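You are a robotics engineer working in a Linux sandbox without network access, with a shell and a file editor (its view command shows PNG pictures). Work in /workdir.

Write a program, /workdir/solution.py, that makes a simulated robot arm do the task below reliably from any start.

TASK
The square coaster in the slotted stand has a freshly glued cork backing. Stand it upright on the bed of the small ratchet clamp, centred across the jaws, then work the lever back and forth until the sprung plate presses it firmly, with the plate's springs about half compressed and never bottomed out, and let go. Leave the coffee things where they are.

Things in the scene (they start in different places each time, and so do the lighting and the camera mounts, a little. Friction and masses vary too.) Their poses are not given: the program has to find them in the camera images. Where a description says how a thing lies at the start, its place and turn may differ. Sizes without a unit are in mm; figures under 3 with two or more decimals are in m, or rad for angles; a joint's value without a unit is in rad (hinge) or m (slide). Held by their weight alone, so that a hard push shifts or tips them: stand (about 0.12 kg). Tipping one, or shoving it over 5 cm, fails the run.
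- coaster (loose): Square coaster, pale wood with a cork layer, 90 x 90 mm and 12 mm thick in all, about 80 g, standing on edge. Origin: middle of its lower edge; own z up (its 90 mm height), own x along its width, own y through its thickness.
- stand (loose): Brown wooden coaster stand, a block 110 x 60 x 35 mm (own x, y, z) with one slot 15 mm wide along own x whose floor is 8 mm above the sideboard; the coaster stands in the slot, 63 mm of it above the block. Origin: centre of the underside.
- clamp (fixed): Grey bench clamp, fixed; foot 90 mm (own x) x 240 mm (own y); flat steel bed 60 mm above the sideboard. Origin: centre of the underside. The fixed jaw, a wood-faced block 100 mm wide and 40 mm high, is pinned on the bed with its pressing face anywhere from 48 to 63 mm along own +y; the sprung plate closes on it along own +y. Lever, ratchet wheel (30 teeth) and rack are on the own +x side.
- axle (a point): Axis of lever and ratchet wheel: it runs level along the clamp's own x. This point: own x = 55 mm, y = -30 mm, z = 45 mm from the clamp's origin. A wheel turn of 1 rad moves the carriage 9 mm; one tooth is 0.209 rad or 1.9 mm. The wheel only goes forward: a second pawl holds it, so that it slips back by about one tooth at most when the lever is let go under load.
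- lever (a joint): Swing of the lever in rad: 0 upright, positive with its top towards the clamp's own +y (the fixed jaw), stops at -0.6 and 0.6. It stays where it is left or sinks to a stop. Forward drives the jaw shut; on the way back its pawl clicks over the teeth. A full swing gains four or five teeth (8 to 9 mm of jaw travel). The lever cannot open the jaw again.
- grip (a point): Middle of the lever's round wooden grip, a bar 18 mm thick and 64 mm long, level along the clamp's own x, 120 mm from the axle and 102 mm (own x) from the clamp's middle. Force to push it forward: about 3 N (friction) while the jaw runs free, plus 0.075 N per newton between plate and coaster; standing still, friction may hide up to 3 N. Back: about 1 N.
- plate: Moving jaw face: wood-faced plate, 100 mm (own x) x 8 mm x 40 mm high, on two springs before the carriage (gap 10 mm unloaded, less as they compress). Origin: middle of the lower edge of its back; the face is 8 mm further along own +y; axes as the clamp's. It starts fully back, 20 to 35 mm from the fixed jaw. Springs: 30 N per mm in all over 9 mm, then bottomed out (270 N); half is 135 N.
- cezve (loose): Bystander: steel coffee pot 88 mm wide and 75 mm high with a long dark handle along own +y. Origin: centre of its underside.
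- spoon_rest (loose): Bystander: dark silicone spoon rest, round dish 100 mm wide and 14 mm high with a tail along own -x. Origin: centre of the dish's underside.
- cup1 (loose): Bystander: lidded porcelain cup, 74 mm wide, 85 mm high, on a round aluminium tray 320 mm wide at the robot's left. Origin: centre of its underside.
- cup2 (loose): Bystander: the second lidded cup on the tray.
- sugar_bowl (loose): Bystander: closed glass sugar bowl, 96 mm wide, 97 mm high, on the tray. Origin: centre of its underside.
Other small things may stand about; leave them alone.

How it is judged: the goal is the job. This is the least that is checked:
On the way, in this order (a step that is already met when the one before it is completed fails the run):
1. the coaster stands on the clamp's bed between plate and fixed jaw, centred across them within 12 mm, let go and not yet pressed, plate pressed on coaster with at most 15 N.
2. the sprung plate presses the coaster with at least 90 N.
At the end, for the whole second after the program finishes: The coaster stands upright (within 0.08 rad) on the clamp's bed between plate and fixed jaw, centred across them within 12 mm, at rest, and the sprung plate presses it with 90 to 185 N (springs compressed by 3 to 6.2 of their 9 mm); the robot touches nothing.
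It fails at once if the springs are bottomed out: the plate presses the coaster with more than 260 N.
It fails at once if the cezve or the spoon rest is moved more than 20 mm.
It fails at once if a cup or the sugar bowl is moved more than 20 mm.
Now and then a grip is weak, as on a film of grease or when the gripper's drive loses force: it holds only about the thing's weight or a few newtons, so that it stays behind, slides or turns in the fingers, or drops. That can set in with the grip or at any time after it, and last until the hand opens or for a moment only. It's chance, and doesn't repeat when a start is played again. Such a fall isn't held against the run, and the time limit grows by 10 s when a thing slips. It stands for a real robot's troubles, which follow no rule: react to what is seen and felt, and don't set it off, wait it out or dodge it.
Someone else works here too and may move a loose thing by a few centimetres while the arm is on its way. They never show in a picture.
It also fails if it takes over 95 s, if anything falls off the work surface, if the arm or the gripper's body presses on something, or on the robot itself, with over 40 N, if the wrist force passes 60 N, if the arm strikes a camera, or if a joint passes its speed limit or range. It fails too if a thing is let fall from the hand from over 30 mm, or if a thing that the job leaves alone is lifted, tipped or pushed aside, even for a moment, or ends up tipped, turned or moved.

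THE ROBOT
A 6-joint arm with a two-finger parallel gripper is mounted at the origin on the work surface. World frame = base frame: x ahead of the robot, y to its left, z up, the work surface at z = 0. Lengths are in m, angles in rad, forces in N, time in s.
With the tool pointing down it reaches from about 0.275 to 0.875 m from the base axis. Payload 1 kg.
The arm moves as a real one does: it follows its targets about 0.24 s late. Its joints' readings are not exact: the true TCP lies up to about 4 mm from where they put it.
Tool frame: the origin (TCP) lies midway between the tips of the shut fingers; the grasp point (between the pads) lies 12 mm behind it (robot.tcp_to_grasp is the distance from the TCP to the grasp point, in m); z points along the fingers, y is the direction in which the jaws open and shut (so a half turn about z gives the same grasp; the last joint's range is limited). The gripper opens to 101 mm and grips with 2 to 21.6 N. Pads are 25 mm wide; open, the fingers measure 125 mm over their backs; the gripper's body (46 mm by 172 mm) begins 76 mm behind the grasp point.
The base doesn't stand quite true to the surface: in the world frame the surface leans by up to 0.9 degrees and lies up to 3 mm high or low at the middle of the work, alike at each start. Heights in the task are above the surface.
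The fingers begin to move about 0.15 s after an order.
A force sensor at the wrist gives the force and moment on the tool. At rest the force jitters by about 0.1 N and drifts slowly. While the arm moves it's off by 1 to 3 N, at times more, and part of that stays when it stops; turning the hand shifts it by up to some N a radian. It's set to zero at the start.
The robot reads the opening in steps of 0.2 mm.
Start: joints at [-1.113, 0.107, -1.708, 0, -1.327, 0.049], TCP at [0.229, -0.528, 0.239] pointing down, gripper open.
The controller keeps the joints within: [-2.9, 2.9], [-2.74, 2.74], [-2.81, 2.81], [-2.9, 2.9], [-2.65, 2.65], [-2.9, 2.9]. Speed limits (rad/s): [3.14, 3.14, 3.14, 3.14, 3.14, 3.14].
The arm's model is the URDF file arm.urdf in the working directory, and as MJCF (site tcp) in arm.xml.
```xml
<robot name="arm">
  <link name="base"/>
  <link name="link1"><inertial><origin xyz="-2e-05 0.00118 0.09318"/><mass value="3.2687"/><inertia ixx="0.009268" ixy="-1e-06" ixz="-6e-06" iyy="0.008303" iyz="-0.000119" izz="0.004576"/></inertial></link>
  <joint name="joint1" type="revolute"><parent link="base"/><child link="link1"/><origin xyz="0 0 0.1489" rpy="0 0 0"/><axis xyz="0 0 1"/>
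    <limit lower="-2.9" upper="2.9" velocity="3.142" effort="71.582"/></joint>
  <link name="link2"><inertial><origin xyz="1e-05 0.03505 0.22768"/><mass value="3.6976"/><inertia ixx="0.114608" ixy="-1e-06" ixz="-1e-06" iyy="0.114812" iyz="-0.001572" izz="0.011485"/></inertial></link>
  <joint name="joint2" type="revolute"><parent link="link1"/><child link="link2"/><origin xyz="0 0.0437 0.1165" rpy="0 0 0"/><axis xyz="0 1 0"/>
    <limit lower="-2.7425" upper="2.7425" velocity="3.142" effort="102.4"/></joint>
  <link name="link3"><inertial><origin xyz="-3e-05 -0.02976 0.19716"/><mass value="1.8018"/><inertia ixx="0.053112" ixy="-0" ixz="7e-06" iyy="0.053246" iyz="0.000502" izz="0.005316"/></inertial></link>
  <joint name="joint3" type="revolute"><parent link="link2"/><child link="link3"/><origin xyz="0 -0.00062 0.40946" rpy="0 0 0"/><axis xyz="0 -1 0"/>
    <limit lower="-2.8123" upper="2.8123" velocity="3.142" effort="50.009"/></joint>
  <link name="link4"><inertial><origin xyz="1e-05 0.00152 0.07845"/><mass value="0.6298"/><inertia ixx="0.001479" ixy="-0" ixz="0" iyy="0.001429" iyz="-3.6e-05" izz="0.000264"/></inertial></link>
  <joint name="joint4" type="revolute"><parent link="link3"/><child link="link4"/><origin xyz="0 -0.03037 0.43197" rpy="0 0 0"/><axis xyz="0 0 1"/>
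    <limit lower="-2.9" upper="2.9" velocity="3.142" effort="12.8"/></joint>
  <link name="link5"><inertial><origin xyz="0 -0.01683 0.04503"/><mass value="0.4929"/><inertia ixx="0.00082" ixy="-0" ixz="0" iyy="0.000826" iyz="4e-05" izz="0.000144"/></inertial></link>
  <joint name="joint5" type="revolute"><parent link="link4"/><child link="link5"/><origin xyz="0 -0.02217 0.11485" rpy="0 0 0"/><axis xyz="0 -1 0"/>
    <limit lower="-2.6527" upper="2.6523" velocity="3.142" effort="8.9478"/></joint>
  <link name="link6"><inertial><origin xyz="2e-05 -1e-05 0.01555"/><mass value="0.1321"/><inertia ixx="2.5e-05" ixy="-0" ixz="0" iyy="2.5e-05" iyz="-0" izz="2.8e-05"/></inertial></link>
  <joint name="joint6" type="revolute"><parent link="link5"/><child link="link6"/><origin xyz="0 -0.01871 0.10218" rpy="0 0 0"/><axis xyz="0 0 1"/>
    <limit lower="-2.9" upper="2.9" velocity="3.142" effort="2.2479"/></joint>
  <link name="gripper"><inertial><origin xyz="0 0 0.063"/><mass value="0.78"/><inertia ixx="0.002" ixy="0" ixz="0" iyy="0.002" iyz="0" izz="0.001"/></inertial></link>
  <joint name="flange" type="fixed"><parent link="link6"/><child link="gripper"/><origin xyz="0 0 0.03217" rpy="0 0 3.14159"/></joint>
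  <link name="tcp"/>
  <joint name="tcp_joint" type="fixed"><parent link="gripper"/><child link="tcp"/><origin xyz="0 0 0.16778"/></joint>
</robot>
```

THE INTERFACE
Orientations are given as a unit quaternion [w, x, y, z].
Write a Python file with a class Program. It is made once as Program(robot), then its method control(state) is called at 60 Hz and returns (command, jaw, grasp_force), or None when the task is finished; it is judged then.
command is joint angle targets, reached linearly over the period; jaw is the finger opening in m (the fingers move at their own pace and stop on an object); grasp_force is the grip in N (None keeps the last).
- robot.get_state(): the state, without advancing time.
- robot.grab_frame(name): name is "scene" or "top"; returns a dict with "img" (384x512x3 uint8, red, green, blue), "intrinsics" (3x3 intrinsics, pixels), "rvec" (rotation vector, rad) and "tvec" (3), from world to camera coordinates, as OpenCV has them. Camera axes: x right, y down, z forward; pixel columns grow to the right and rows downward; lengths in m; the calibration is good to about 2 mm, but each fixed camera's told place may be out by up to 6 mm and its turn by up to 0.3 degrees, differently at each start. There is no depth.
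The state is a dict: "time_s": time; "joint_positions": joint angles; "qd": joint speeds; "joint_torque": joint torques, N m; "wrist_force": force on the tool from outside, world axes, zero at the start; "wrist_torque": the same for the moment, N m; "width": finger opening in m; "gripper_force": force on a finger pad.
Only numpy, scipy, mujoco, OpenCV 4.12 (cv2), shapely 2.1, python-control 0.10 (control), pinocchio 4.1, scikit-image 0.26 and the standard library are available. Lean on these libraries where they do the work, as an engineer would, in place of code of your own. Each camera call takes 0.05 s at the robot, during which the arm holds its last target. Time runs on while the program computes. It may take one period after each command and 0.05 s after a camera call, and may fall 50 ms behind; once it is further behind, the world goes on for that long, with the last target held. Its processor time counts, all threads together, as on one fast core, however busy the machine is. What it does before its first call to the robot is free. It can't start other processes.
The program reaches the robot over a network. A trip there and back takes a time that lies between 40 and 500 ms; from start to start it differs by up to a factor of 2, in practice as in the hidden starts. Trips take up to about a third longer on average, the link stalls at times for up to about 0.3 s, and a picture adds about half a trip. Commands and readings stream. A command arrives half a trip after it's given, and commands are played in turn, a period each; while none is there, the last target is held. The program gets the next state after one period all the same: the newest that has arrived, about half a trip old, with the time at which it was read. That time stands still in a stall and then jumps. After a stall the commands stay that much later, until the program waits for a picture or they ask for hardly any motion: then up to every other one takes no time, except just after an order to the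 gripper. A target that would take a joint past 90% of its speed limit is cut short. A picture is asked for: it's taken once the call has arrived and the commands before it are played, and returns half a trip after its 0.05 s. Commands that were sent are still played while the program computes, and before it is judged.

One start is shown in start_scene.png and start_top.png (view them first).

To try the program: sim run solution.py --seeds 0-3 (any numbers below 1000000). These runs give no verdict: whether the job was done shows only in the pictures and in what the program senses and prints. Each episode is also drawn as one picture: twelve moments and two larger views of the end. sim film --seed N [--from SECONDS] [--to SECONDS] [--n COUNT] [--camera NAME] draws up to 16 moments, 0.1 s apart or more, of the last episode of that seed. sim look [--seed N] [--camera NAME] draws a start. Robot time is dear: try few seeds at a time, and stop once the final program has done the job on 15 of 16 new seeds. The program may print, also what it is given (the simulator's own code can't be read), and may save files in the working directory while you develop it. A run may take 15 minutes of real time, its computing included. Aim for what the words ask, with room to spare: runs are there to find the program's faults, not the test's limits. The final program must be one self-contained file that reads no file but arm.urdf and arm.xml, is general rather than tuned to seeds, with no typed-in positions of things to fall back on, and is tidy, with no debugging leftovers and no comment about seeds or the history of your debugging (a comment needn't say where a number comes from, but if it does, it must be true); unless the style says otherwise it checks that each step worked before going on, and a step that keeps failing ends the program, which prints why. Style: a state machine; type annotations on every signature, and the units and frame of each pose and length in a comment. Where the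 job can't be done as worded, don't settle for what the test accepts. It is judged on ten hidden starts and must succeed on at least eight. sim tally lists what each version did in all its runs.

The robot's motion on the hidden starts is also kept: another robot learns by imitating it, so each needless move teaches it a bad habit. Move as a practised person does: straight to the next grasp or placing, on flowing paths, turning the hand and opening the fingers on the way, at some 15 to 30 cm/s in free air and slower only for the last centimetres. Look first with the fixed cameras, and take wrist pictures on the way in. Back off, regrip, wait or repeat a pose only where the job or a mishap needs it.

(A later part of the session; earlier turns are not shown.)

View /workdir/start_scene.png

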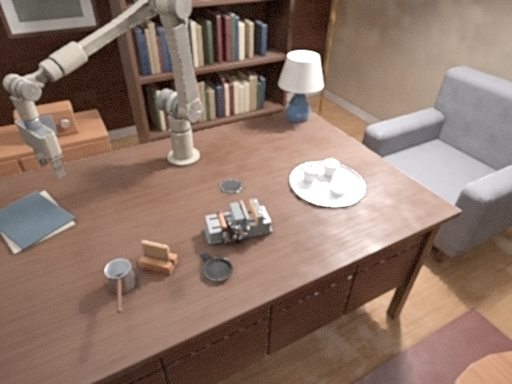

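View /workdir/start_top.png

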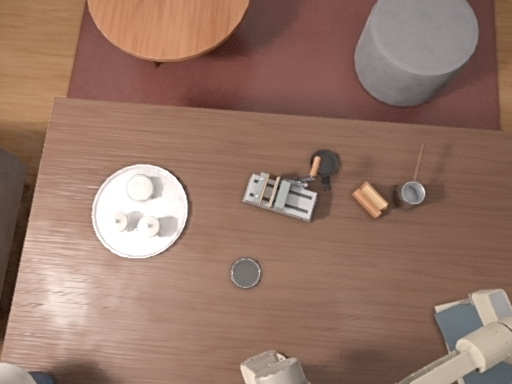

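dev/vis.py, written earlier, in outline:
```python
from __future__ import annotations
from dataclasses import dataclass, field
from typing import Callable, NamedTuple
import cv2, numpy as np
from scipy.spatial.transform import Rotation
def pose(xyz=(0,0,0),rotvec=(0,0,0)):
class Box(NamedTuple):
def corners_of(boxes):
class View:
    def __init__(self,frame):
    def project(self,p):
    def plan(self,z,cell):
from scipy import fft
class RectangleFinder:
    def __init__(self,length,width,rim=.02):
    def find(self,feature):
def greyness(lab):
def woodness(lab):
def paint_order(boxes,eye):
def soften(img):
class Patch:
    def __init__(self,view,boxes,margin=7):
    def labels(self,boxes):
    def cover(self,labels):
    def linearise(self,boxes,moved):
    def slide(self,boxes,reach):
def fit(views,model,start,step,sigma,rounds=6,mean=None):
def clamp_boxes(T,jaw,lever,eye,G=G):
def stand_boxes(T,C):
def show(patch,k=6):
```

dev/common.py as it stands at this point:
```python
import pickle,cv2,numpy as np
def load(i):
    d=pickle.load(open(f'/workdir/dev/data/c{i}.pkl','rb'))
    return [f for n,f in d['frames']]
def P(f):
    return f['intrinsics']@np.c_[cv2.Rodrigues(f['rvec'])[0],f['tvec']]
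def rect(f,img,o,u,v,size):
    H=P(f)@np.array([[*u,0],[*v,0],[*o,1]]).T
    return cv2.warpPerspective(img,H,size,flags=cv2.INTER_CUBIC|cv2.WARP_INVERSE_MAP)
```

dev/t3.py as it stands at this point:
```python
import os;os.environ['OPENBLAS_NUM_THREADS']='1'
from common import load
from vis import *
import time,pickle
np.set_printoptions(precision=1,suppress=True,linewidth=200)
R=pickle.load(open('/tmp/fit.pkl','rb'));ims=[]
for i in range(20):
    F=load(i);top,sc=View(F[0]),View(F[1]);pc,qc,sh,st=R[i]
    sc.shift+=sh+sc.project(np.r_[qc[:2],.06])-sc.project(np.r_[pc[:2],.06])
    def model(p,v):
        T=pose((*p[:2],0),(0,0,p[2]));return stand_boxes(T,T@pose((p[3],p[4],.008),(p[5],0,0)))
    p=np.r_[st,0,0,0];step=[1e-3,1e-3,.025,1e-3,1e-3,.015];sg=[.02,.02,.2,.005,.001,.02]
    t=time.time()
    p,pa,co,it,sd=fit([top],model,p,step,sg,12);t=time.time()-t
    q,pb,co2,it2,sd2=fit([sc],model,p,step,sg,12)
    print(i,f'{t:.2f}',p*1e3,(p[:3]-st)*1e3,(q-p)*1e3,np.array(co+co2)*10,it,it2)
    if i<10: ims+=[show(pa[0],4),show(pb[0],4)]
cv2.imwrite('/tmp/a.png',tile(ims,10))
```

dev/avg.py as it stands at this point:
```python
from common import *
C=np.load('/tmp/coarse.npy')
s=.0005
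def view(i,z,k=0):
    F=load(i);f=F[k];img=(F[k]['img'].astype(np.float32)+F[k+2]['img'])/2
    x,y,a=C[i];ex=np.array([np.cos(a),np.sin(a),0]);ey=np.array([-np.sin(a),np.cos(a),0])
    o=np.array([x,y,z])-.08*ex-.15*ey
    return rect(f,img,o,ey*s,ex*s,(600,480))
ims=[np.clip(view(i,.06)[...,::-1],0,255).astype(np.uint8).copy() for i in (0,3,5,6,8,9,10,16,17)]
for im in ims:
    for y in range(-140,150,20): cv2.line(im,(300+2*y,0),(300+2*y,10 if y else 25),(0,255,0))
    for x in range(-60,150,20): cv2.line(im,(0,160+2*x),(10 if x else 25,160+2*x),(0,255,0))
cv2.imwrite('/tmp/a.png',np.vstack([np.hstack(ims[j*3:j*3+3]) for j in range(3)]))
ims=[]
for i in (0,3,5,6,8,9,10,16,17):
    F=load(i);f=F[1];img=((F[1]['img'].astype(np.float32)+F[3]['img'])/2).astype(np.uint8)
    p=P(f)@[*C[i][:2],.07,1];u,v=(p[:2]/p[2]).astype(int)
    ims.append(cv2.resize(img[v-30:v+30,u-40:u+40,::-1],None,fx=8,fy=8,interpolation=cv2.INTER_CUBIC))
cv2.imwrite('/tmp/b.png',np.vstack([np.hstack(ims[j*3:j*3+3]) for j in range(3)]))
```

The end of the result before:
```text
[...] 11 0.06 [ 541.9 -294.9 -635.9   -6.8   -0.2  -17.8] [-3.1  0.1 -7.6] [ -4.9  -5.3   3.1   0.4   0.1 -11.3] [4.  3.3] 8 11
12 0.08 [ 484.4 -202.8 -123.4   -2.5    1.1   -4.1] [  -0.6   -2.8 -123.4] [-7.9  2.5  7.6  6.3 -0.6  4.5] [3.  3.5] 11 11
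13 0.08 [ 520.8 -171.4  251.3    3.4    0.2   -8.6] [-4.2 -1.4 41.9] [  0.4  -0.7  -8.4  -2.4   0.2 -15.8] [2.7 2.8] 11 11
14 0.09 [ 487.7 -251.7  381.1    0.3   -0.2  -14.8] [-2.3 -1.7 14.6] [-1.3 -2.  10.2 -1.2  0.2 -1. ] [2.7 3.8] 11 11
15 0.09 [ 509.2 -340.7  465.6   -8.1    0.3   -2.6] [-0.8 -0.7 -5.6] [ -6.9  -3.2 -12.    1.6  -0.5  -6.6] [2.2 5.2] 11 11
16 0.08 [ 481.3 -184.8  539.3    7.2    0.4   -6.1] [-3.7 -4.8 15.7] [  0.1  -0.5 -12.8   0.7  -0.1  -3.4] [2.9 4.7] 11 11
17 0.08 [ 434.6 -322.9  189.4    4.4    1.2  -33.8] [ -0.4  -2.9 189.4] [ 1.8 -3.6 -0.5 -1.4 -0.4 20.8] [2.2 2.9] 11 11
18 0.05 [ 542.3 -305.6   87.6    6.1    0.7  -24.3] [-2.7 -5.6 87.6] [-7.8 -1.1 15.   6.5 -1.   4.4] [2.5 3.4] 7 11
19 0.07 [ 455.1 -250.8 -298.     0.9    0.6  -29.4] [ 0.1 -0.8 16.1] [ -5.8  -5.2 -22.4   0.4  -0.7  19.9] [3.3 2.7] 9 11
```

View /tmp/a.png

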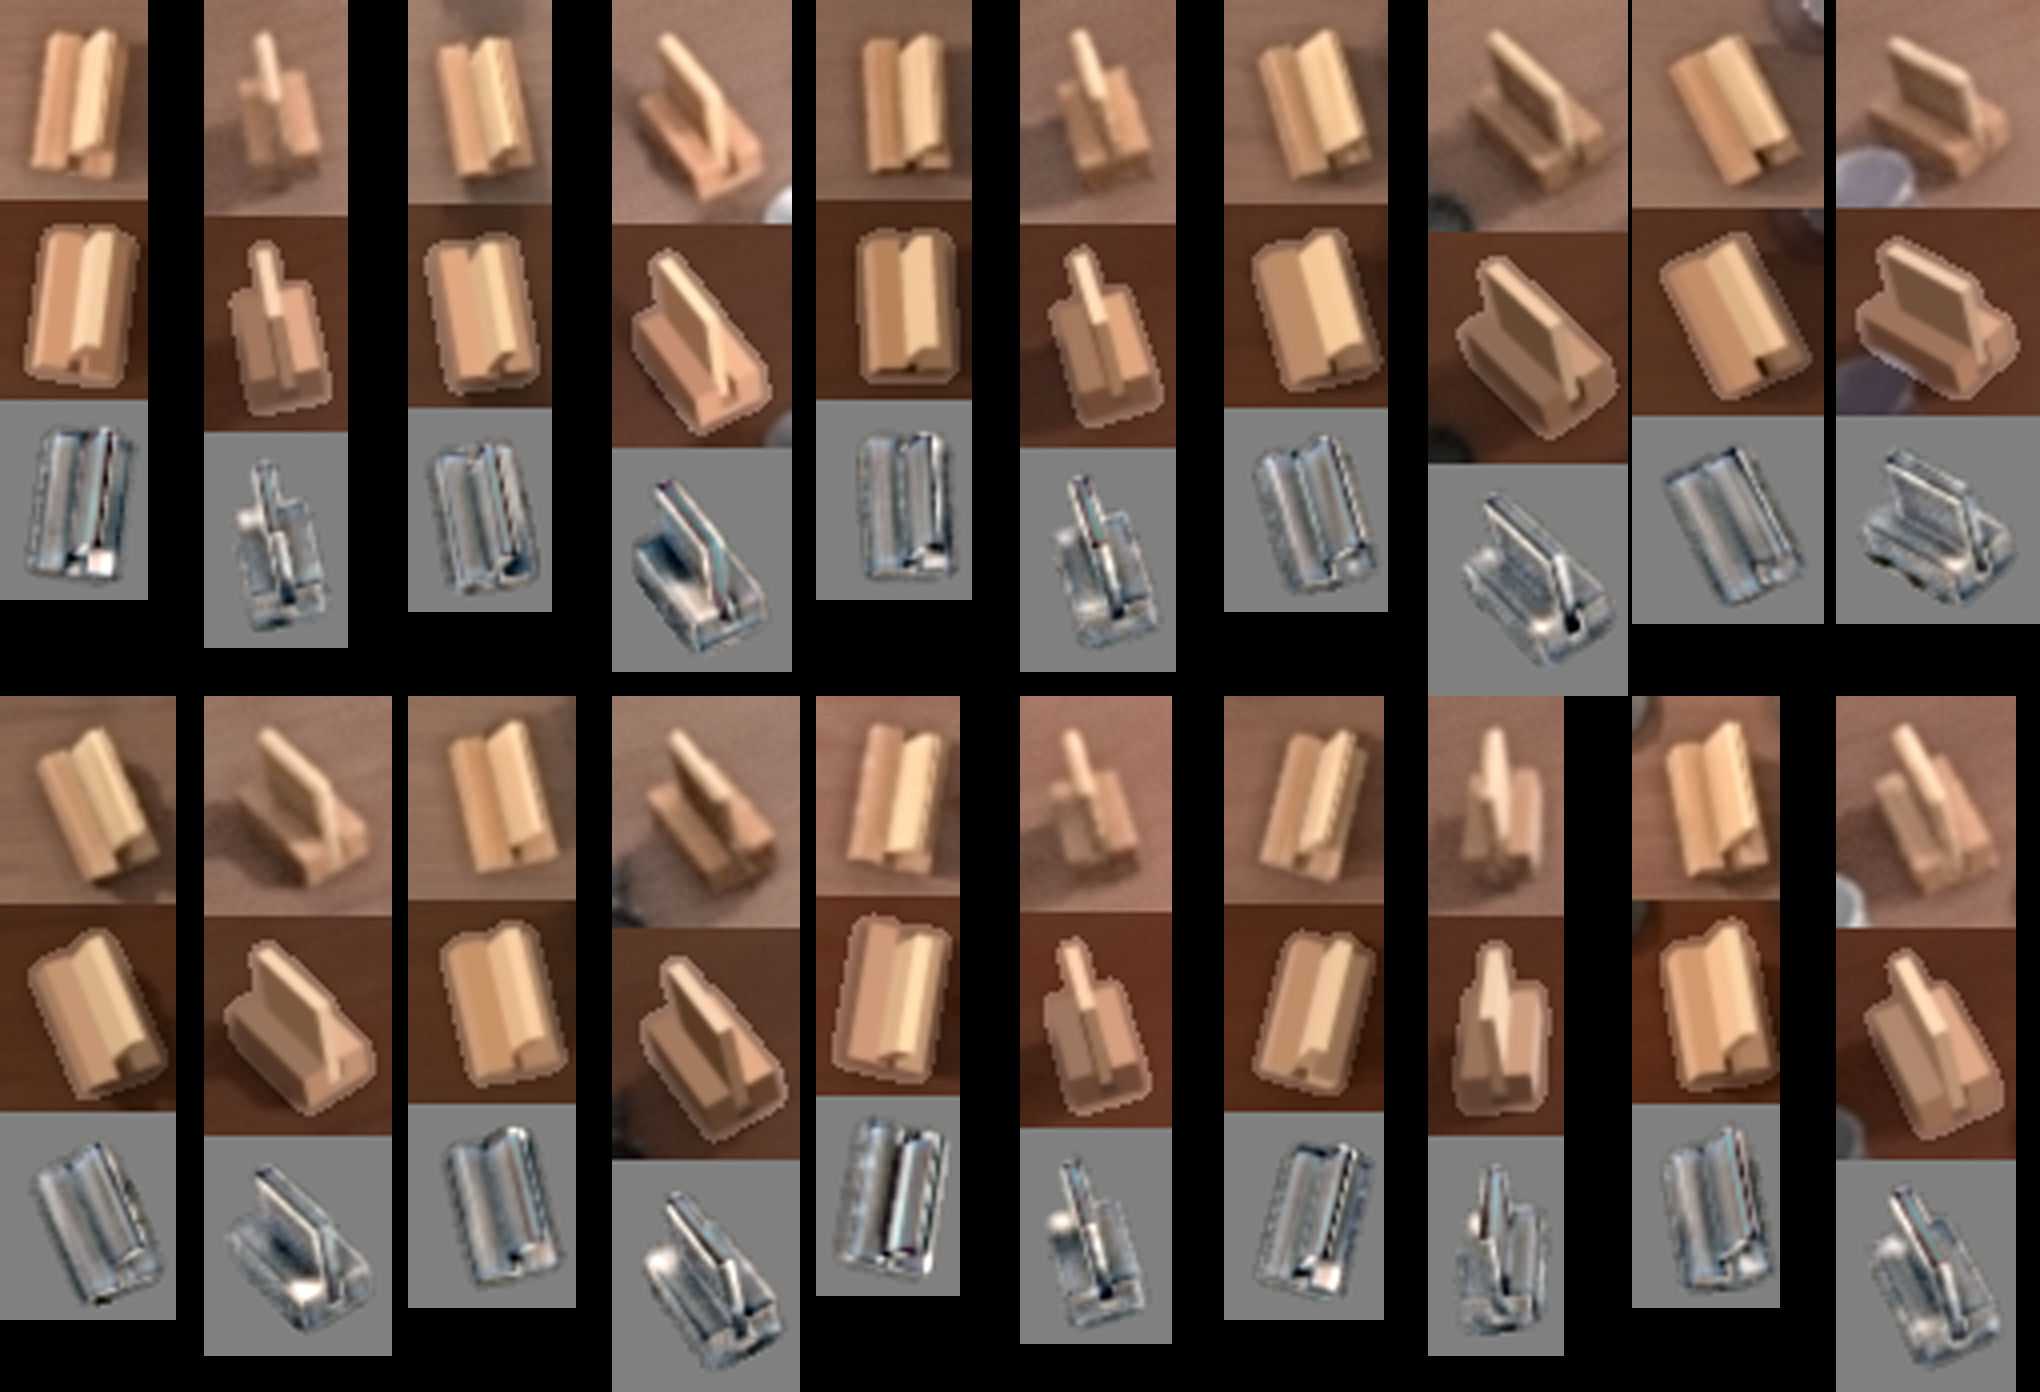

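```bash
cd /workdir; cat > dev/exp1.py <<'E'
import sys,os,pickle;sys.path.insert(0,'/workdir/dev')
from vis import *
import mujoco
SEED=int(open('/workdir/dev/seed').read())
class Program:
    def __init__(s,robot):
        s.m=mujoco.MjModel.from_xml_path('/workdir/arm.xml');s.d=mujoco.MjData(s.m);s.r=robot
        s.st=robot.get_state();s.q=np.array([-1.113,0.107,-1.708,0,-1.327,0.049]);s.T=s.fk(s.q);s.jaw=.1;s.f=20.;s.log=[];s.pics=[];s.g=s.run();s.tag=''
    def fk(s,q):
        s.d.qpos[:]=q;mujoco.mj_kinematics(s.m,s.d);T=np.eye(4);T[:3,:3]=s.d.site_xmat[0].reshape(3,3);T[:3,3]=s.d.site_xpos[0];return T
    def go(s,T):
        J=np.zeros((6,6))
        for _ in range(3):
            C=s.fk(s.q);mujoco.mj_comPos(s.m,s.d);mujoco.mj_jacSite(s.m,s.d,J[:3],J[3:],0)
            s.q=s.q+np.linalg.solve(J,np.r_[T[:3,3]-C[:3,3],Rotation.from_matrix(T[:3,:3]@C[:3,:3].T).as_rotvec()])
        s.T=T
    def move(s,T,dur,stop=None,lin=False):
        A=s.T;rv=Rotation.from_matrix(T[:3,:3]@A[:3,:3].T).as_rotvec();n=int(dur*60)
        for k in range(1,n+1):
            u=k/n
            if not lin:u=u*u*(3-2*u)
            X=pose(A[:3,3]+u*(T[:3,3]-A[:3,3]),u*rv);X[:3,:3]=X[:3,:3]@A[:3,:3];s.go(X);yield
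            if stop and stop(): return True
    def wait(s,t):
        for _ in range(int(t*60)): yield
    def pic(s):
        s.pics.append((s.tag,[s.r.grab_frame(n) for n in('top','scene')],s.r.get_state()))
    def run(s):
        s.pic();print(s.T.round(2))
        p,q,sh,st=pickle.load(open('/tmp/fit.pkl','rb'))[SEED] if os.path.exists('/tmp/fit.pkl') else pickle.load(open('/workdir/dev/fit.pkl','rb'))[SEED]
        top,sc=[View(f) for f in s.pics[0][1]]
        def model(p,v):
            T=pose((*p[:2],0),(0,0,p[2]));return stand_boxes(T,T@pose((p[3],p[4],.008),(p[5],0,0)))
        st=fit([top],model,np.r_[st,0,0,0],[1e-3,1e-3,.025,1e-3,1e-3,.015],[.02,.02,.2,.005,.001,.02],14)[0]
        D=pose(rotvec=(np.pi,0,0))
        if s.T[0,0]<0: D=pose(rotvec=(0,np.pi,0))
        S=pose((*st[:2],0),(0,0,st[2]))@pose((st[3],0,0));C=pose((*p[:2],0),(0,0,p[2]))
        at=lambda F,*xyz:F@pose(xyz)@D
        s.tag='approach';s.jaw=.05
        yield from s.move(at(S,0,0,.2),2);yield from s.wait(.8);s.pic()
        yield from s.move(at(S,0,0,.125),.8);yield from s.wait(.8);s.pic()
        yield from s.move(at(S,0,0,.066),1);yield from s.wait(.5)
        s.tag='close';s.jaw=0;yield from s.wait(1.2);s.pic();s.tag='lift'
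        yield from s.move(at(S,0,0,.26),1.2);yield from s.wait(.6);s.pic();s.tag='carry'
        y=(.028+p[3])/2
        yield from s.move(at(C,0,y,.26),1.8);yield from s.wait(.6);s.pic()
        yield from s.move(at(C,0,y,.058+.115),1);yield from s.wait(.8);s.pic()
        s.tag='insert';f0=s.st['wrist_force'].copy()
        yield from s.move(at(C,0,y,.058+.05),2.6,lambda:(s.st['wrist_force']-f0)[2]>4,True);yield from s.wait(.6);s.pic()
        z=s.fk(s.st['joint_positions'])[2,3];print('z',z-.058,s.st['wrist_force']-f0)
        if z>.058+.075: return
        s.tag='release';s.jaw=.04;yield from s.wait(.8)
        yield from s.move(at(C,0,y,.22),.8)
        L=lambda a,up=0:at(C,.102,-.03+.12*np.sin(a),.045+.12*np.cos(a)-.0115+up)
        a=p[4];s.tag='tolever'
        yield from s.move(L(a,.05),1);yield from s.wait(.3);s.pic();yield from s.move(L(a),.8);s.jaw=.021;yield from s.wait(1);s.pic()
        f0=s.st['wrist_force'].copy()
        def swing(a,b,w):
            n=int(abs(b-a)/w*60)+1
            for x in np.linspace(a,b,n):
                s.go(L(x));yield
                if abs((s.st['wrist_force']-f0)@C[:3,:3]@[0,np.cos(x),-np.sin(x)])>13.5: return x,True
            return b,False
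        for k in range(5):
            s.tag=f'back{k}';a,_=yield from swing(a,-.54,1.);yield from s.wait(.3)
            s.tag=f'fwd{k}';a,hit=yield from swing(a,.54,.9 if k==0 else .4);yield from s.wait(.6)
            if hit: break
        s.pic();s.tag='unload';b=max(a-.5,-.54)
        for x in np.linspace(a,b,90): s.go(L(x));yield
        yield from s.wait(.5);s.jaw=.04;yield from s.wait(.5);s.tag='leave'
        yield from s.move(L(b,.08),.8);yield from s.wait(.5);s.pic()
    def control(s,st):
        s.st=st
        try: next(s.g)
        except StopIteration:
            pickle.dump((s.log,s.pics),open(f'/workdir/dev/data/e{SEED}.pkl','wb'));return None
        s.log.append((s.tag,st,s.q.copy(),s.T,s.fk(st['joint_positions']),s.jaw))
        return s.q,s.jaw,s.f
E
cp /tmp/fit.pkl dev/; echo 9 > dev/seed; sim run dev/exp1.py --seeds 9-9; ls pics
```

```text
seed 9: ran (45.93 s, 0.38 s of it while the program computed)
  peaks (forces smoothed over 0.04 s; joint_speed as a share of its limit): {'wrist_N': 17.08, 'joint_speed': 0.24}
  printed:
    [[ 0.4  -0.92 -0.    0.23]
     [-0.92 -0.4   0.   -0.53]
     [-0.    0.   -1.    0.24]
     [ 0.    0.    0.    1.  ]]
    z 0.05700502119340833 [-5.25418888 -0.12278315 12.56887031]
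seed 9 drawn, picture: /workdir/pics/film_21_9.png
1 run
film_21_9.png
look_1.png
look_2.png
```

View /workdir/pics/film_21_9.png

```bash
cd /workdir; python -c "import matplotlib" ; cat > dev/plot.py <<'E'
import cv2,numpy as np
COL=[(0,0,220),(0,150,0),(220,0,0),(0,0,0),(200,0,200),(200,150,0),(0,140,255),(120,120,120)]
def plot(series,title='',W=1800,H=300,marks=()):
    im=np.full((H,W,3),255,np.uint8)
    X=np.concatenate([s[0] for s in series]);Y=np.concatenate([s[1] for s in series])
    x0,x1,y0,y1=X.min(),X.max(),Y.min(),Y.max()+1e-9
    fx=lambda x:50+(x-x0)/(x1-x0)*(W-60);fy=lambda y:H-20-(y-y0)/(y1-y0)*(H-30)
    def ticks(a,b,n):
        s=10**np.floor(np.log10((b-a)/n));s*=min([k for k in(1,2,5,10) if (b-a)/(s*k)<=n]);return np.arange(np.ceil(a/s)*s,b,s)
    for x in ticks(x0,x1,W//60): cv2.line(im,(int(fx(x)),0),(int(fx(x)),H-20),(225,)*3);cv2.putText(im,f'{x:.3g}',(int(fx(x))-10,H-5),0,.4,(0,0,0))
    for y in ticks(y0,y1,H//25): cv2.line(im,(50,int(fy(y))),(W,int(fy(y))),(225,)*3);cv2.putText(im,f'{round(y,6):.3g}',(2,int(fy(y))+4),0,.4,(0,0,0))
    for k,(x,y) in enumerate(series): cv2.polylines(im,[np.c_[fx(np.array(x)),fy(np.array(y))].astype(np.int32)],False,COL[k%8],1,cv2.LINE_AA)
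    for k,(x,t) in enumerate(marks): cv2.putText(im,'|'+t,(int(fx(x)),30+k%2*12),0,.4,(90,90,90))
    cv2.putText(im,title,(60,14),0,.5,(0,0,0));return im
E
cat > dev/a1.py <<'E'
import pickle,sys;from plot import *;from vis import *
log,pics=pickle.load(open('dev/data/e9.pkl','rb'))
p=pickle.load(open('dev/fit.pkl','rb'))[9][0];C=pose((*p[:2],0),(0,0,p[2]))
t=np.array([l[1]['time_s'] for l in log]);F=np.array([l[1]['wrist_force'] for l in log])@C[:3,:3]
c=np.array([(np.linalg.inv(C)@l[3])[:3,3] for l in log]);m=np.array([(np.linalg.inv(C)@l[4])[:3,3] for l in log])
mk=[(t[i],log[i][0]) for i in range(len(log)) if log[i][0]!=log[i-1][0]]
qe=np.array([l[1]['joint_positions']-l[2] for l in log])
ims=[plot([(t,F[:,k]) for k in range(3)],'F',marks=mk),plot([(t,np.clip((m-c)[:,k]*1e3,-15,15)) for k in range(3)],'meas-cmd mm'),plot([(t,np.clip(qe[:,k]*1e3,-20,20)) for k in range(6)],'q err mrad'),
plot([(t,np.array([l[1]['width']*1e3 for l in log])),(t,np.array([l[1]['gripper_force'] for l in log]))],'width, gf')]
ang=np.arctan2(m[:,1]+.03,m[:,2]+.0115-.045);Ft=-(F[:,1]*np.cos(ang)-F[:,2]*np.sin(ang));tag=np.array([l[0] for l in log])
ims.append(plot([(ang[tag==k],Ft[tag==k]) for k in dict.fromkeys(tag) if k[:3] in('fwd','bac','unl')],'Ft vs angle',H=600))
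cv2.imwrite('/tmp/a.png',np.vstack(ims))
ims=[]
import mujoco
M=mujoco.MjModel.from_xml_path('arm.xml');d=mujoco.MjData(M)
for k in (0,1):
  for tg,fs,st in pics[:12]:
    d.qpos[:]=st['joint_positions'];mujoco.mj_kinematics(M,d);v=View(fs[k]);u,w=v.project(d.site_xpos[0]+[0,0,.05]).astype(int)
    im=cv2.copyMakeBorder(v.rgb[...,::-1],60,60,60,60,0)[w+10:w+110,u+15:u+105];ims.append(cv2.resize(im,None,fx=3.6,fy=3.6,interpolation=cv2.INTER_CUBIC))
cv2.imwrite('/tmp/b.png',tile(ims,6))
E
python dev/a1.py
```

View /tmp/a.png

View /tmp/b.png

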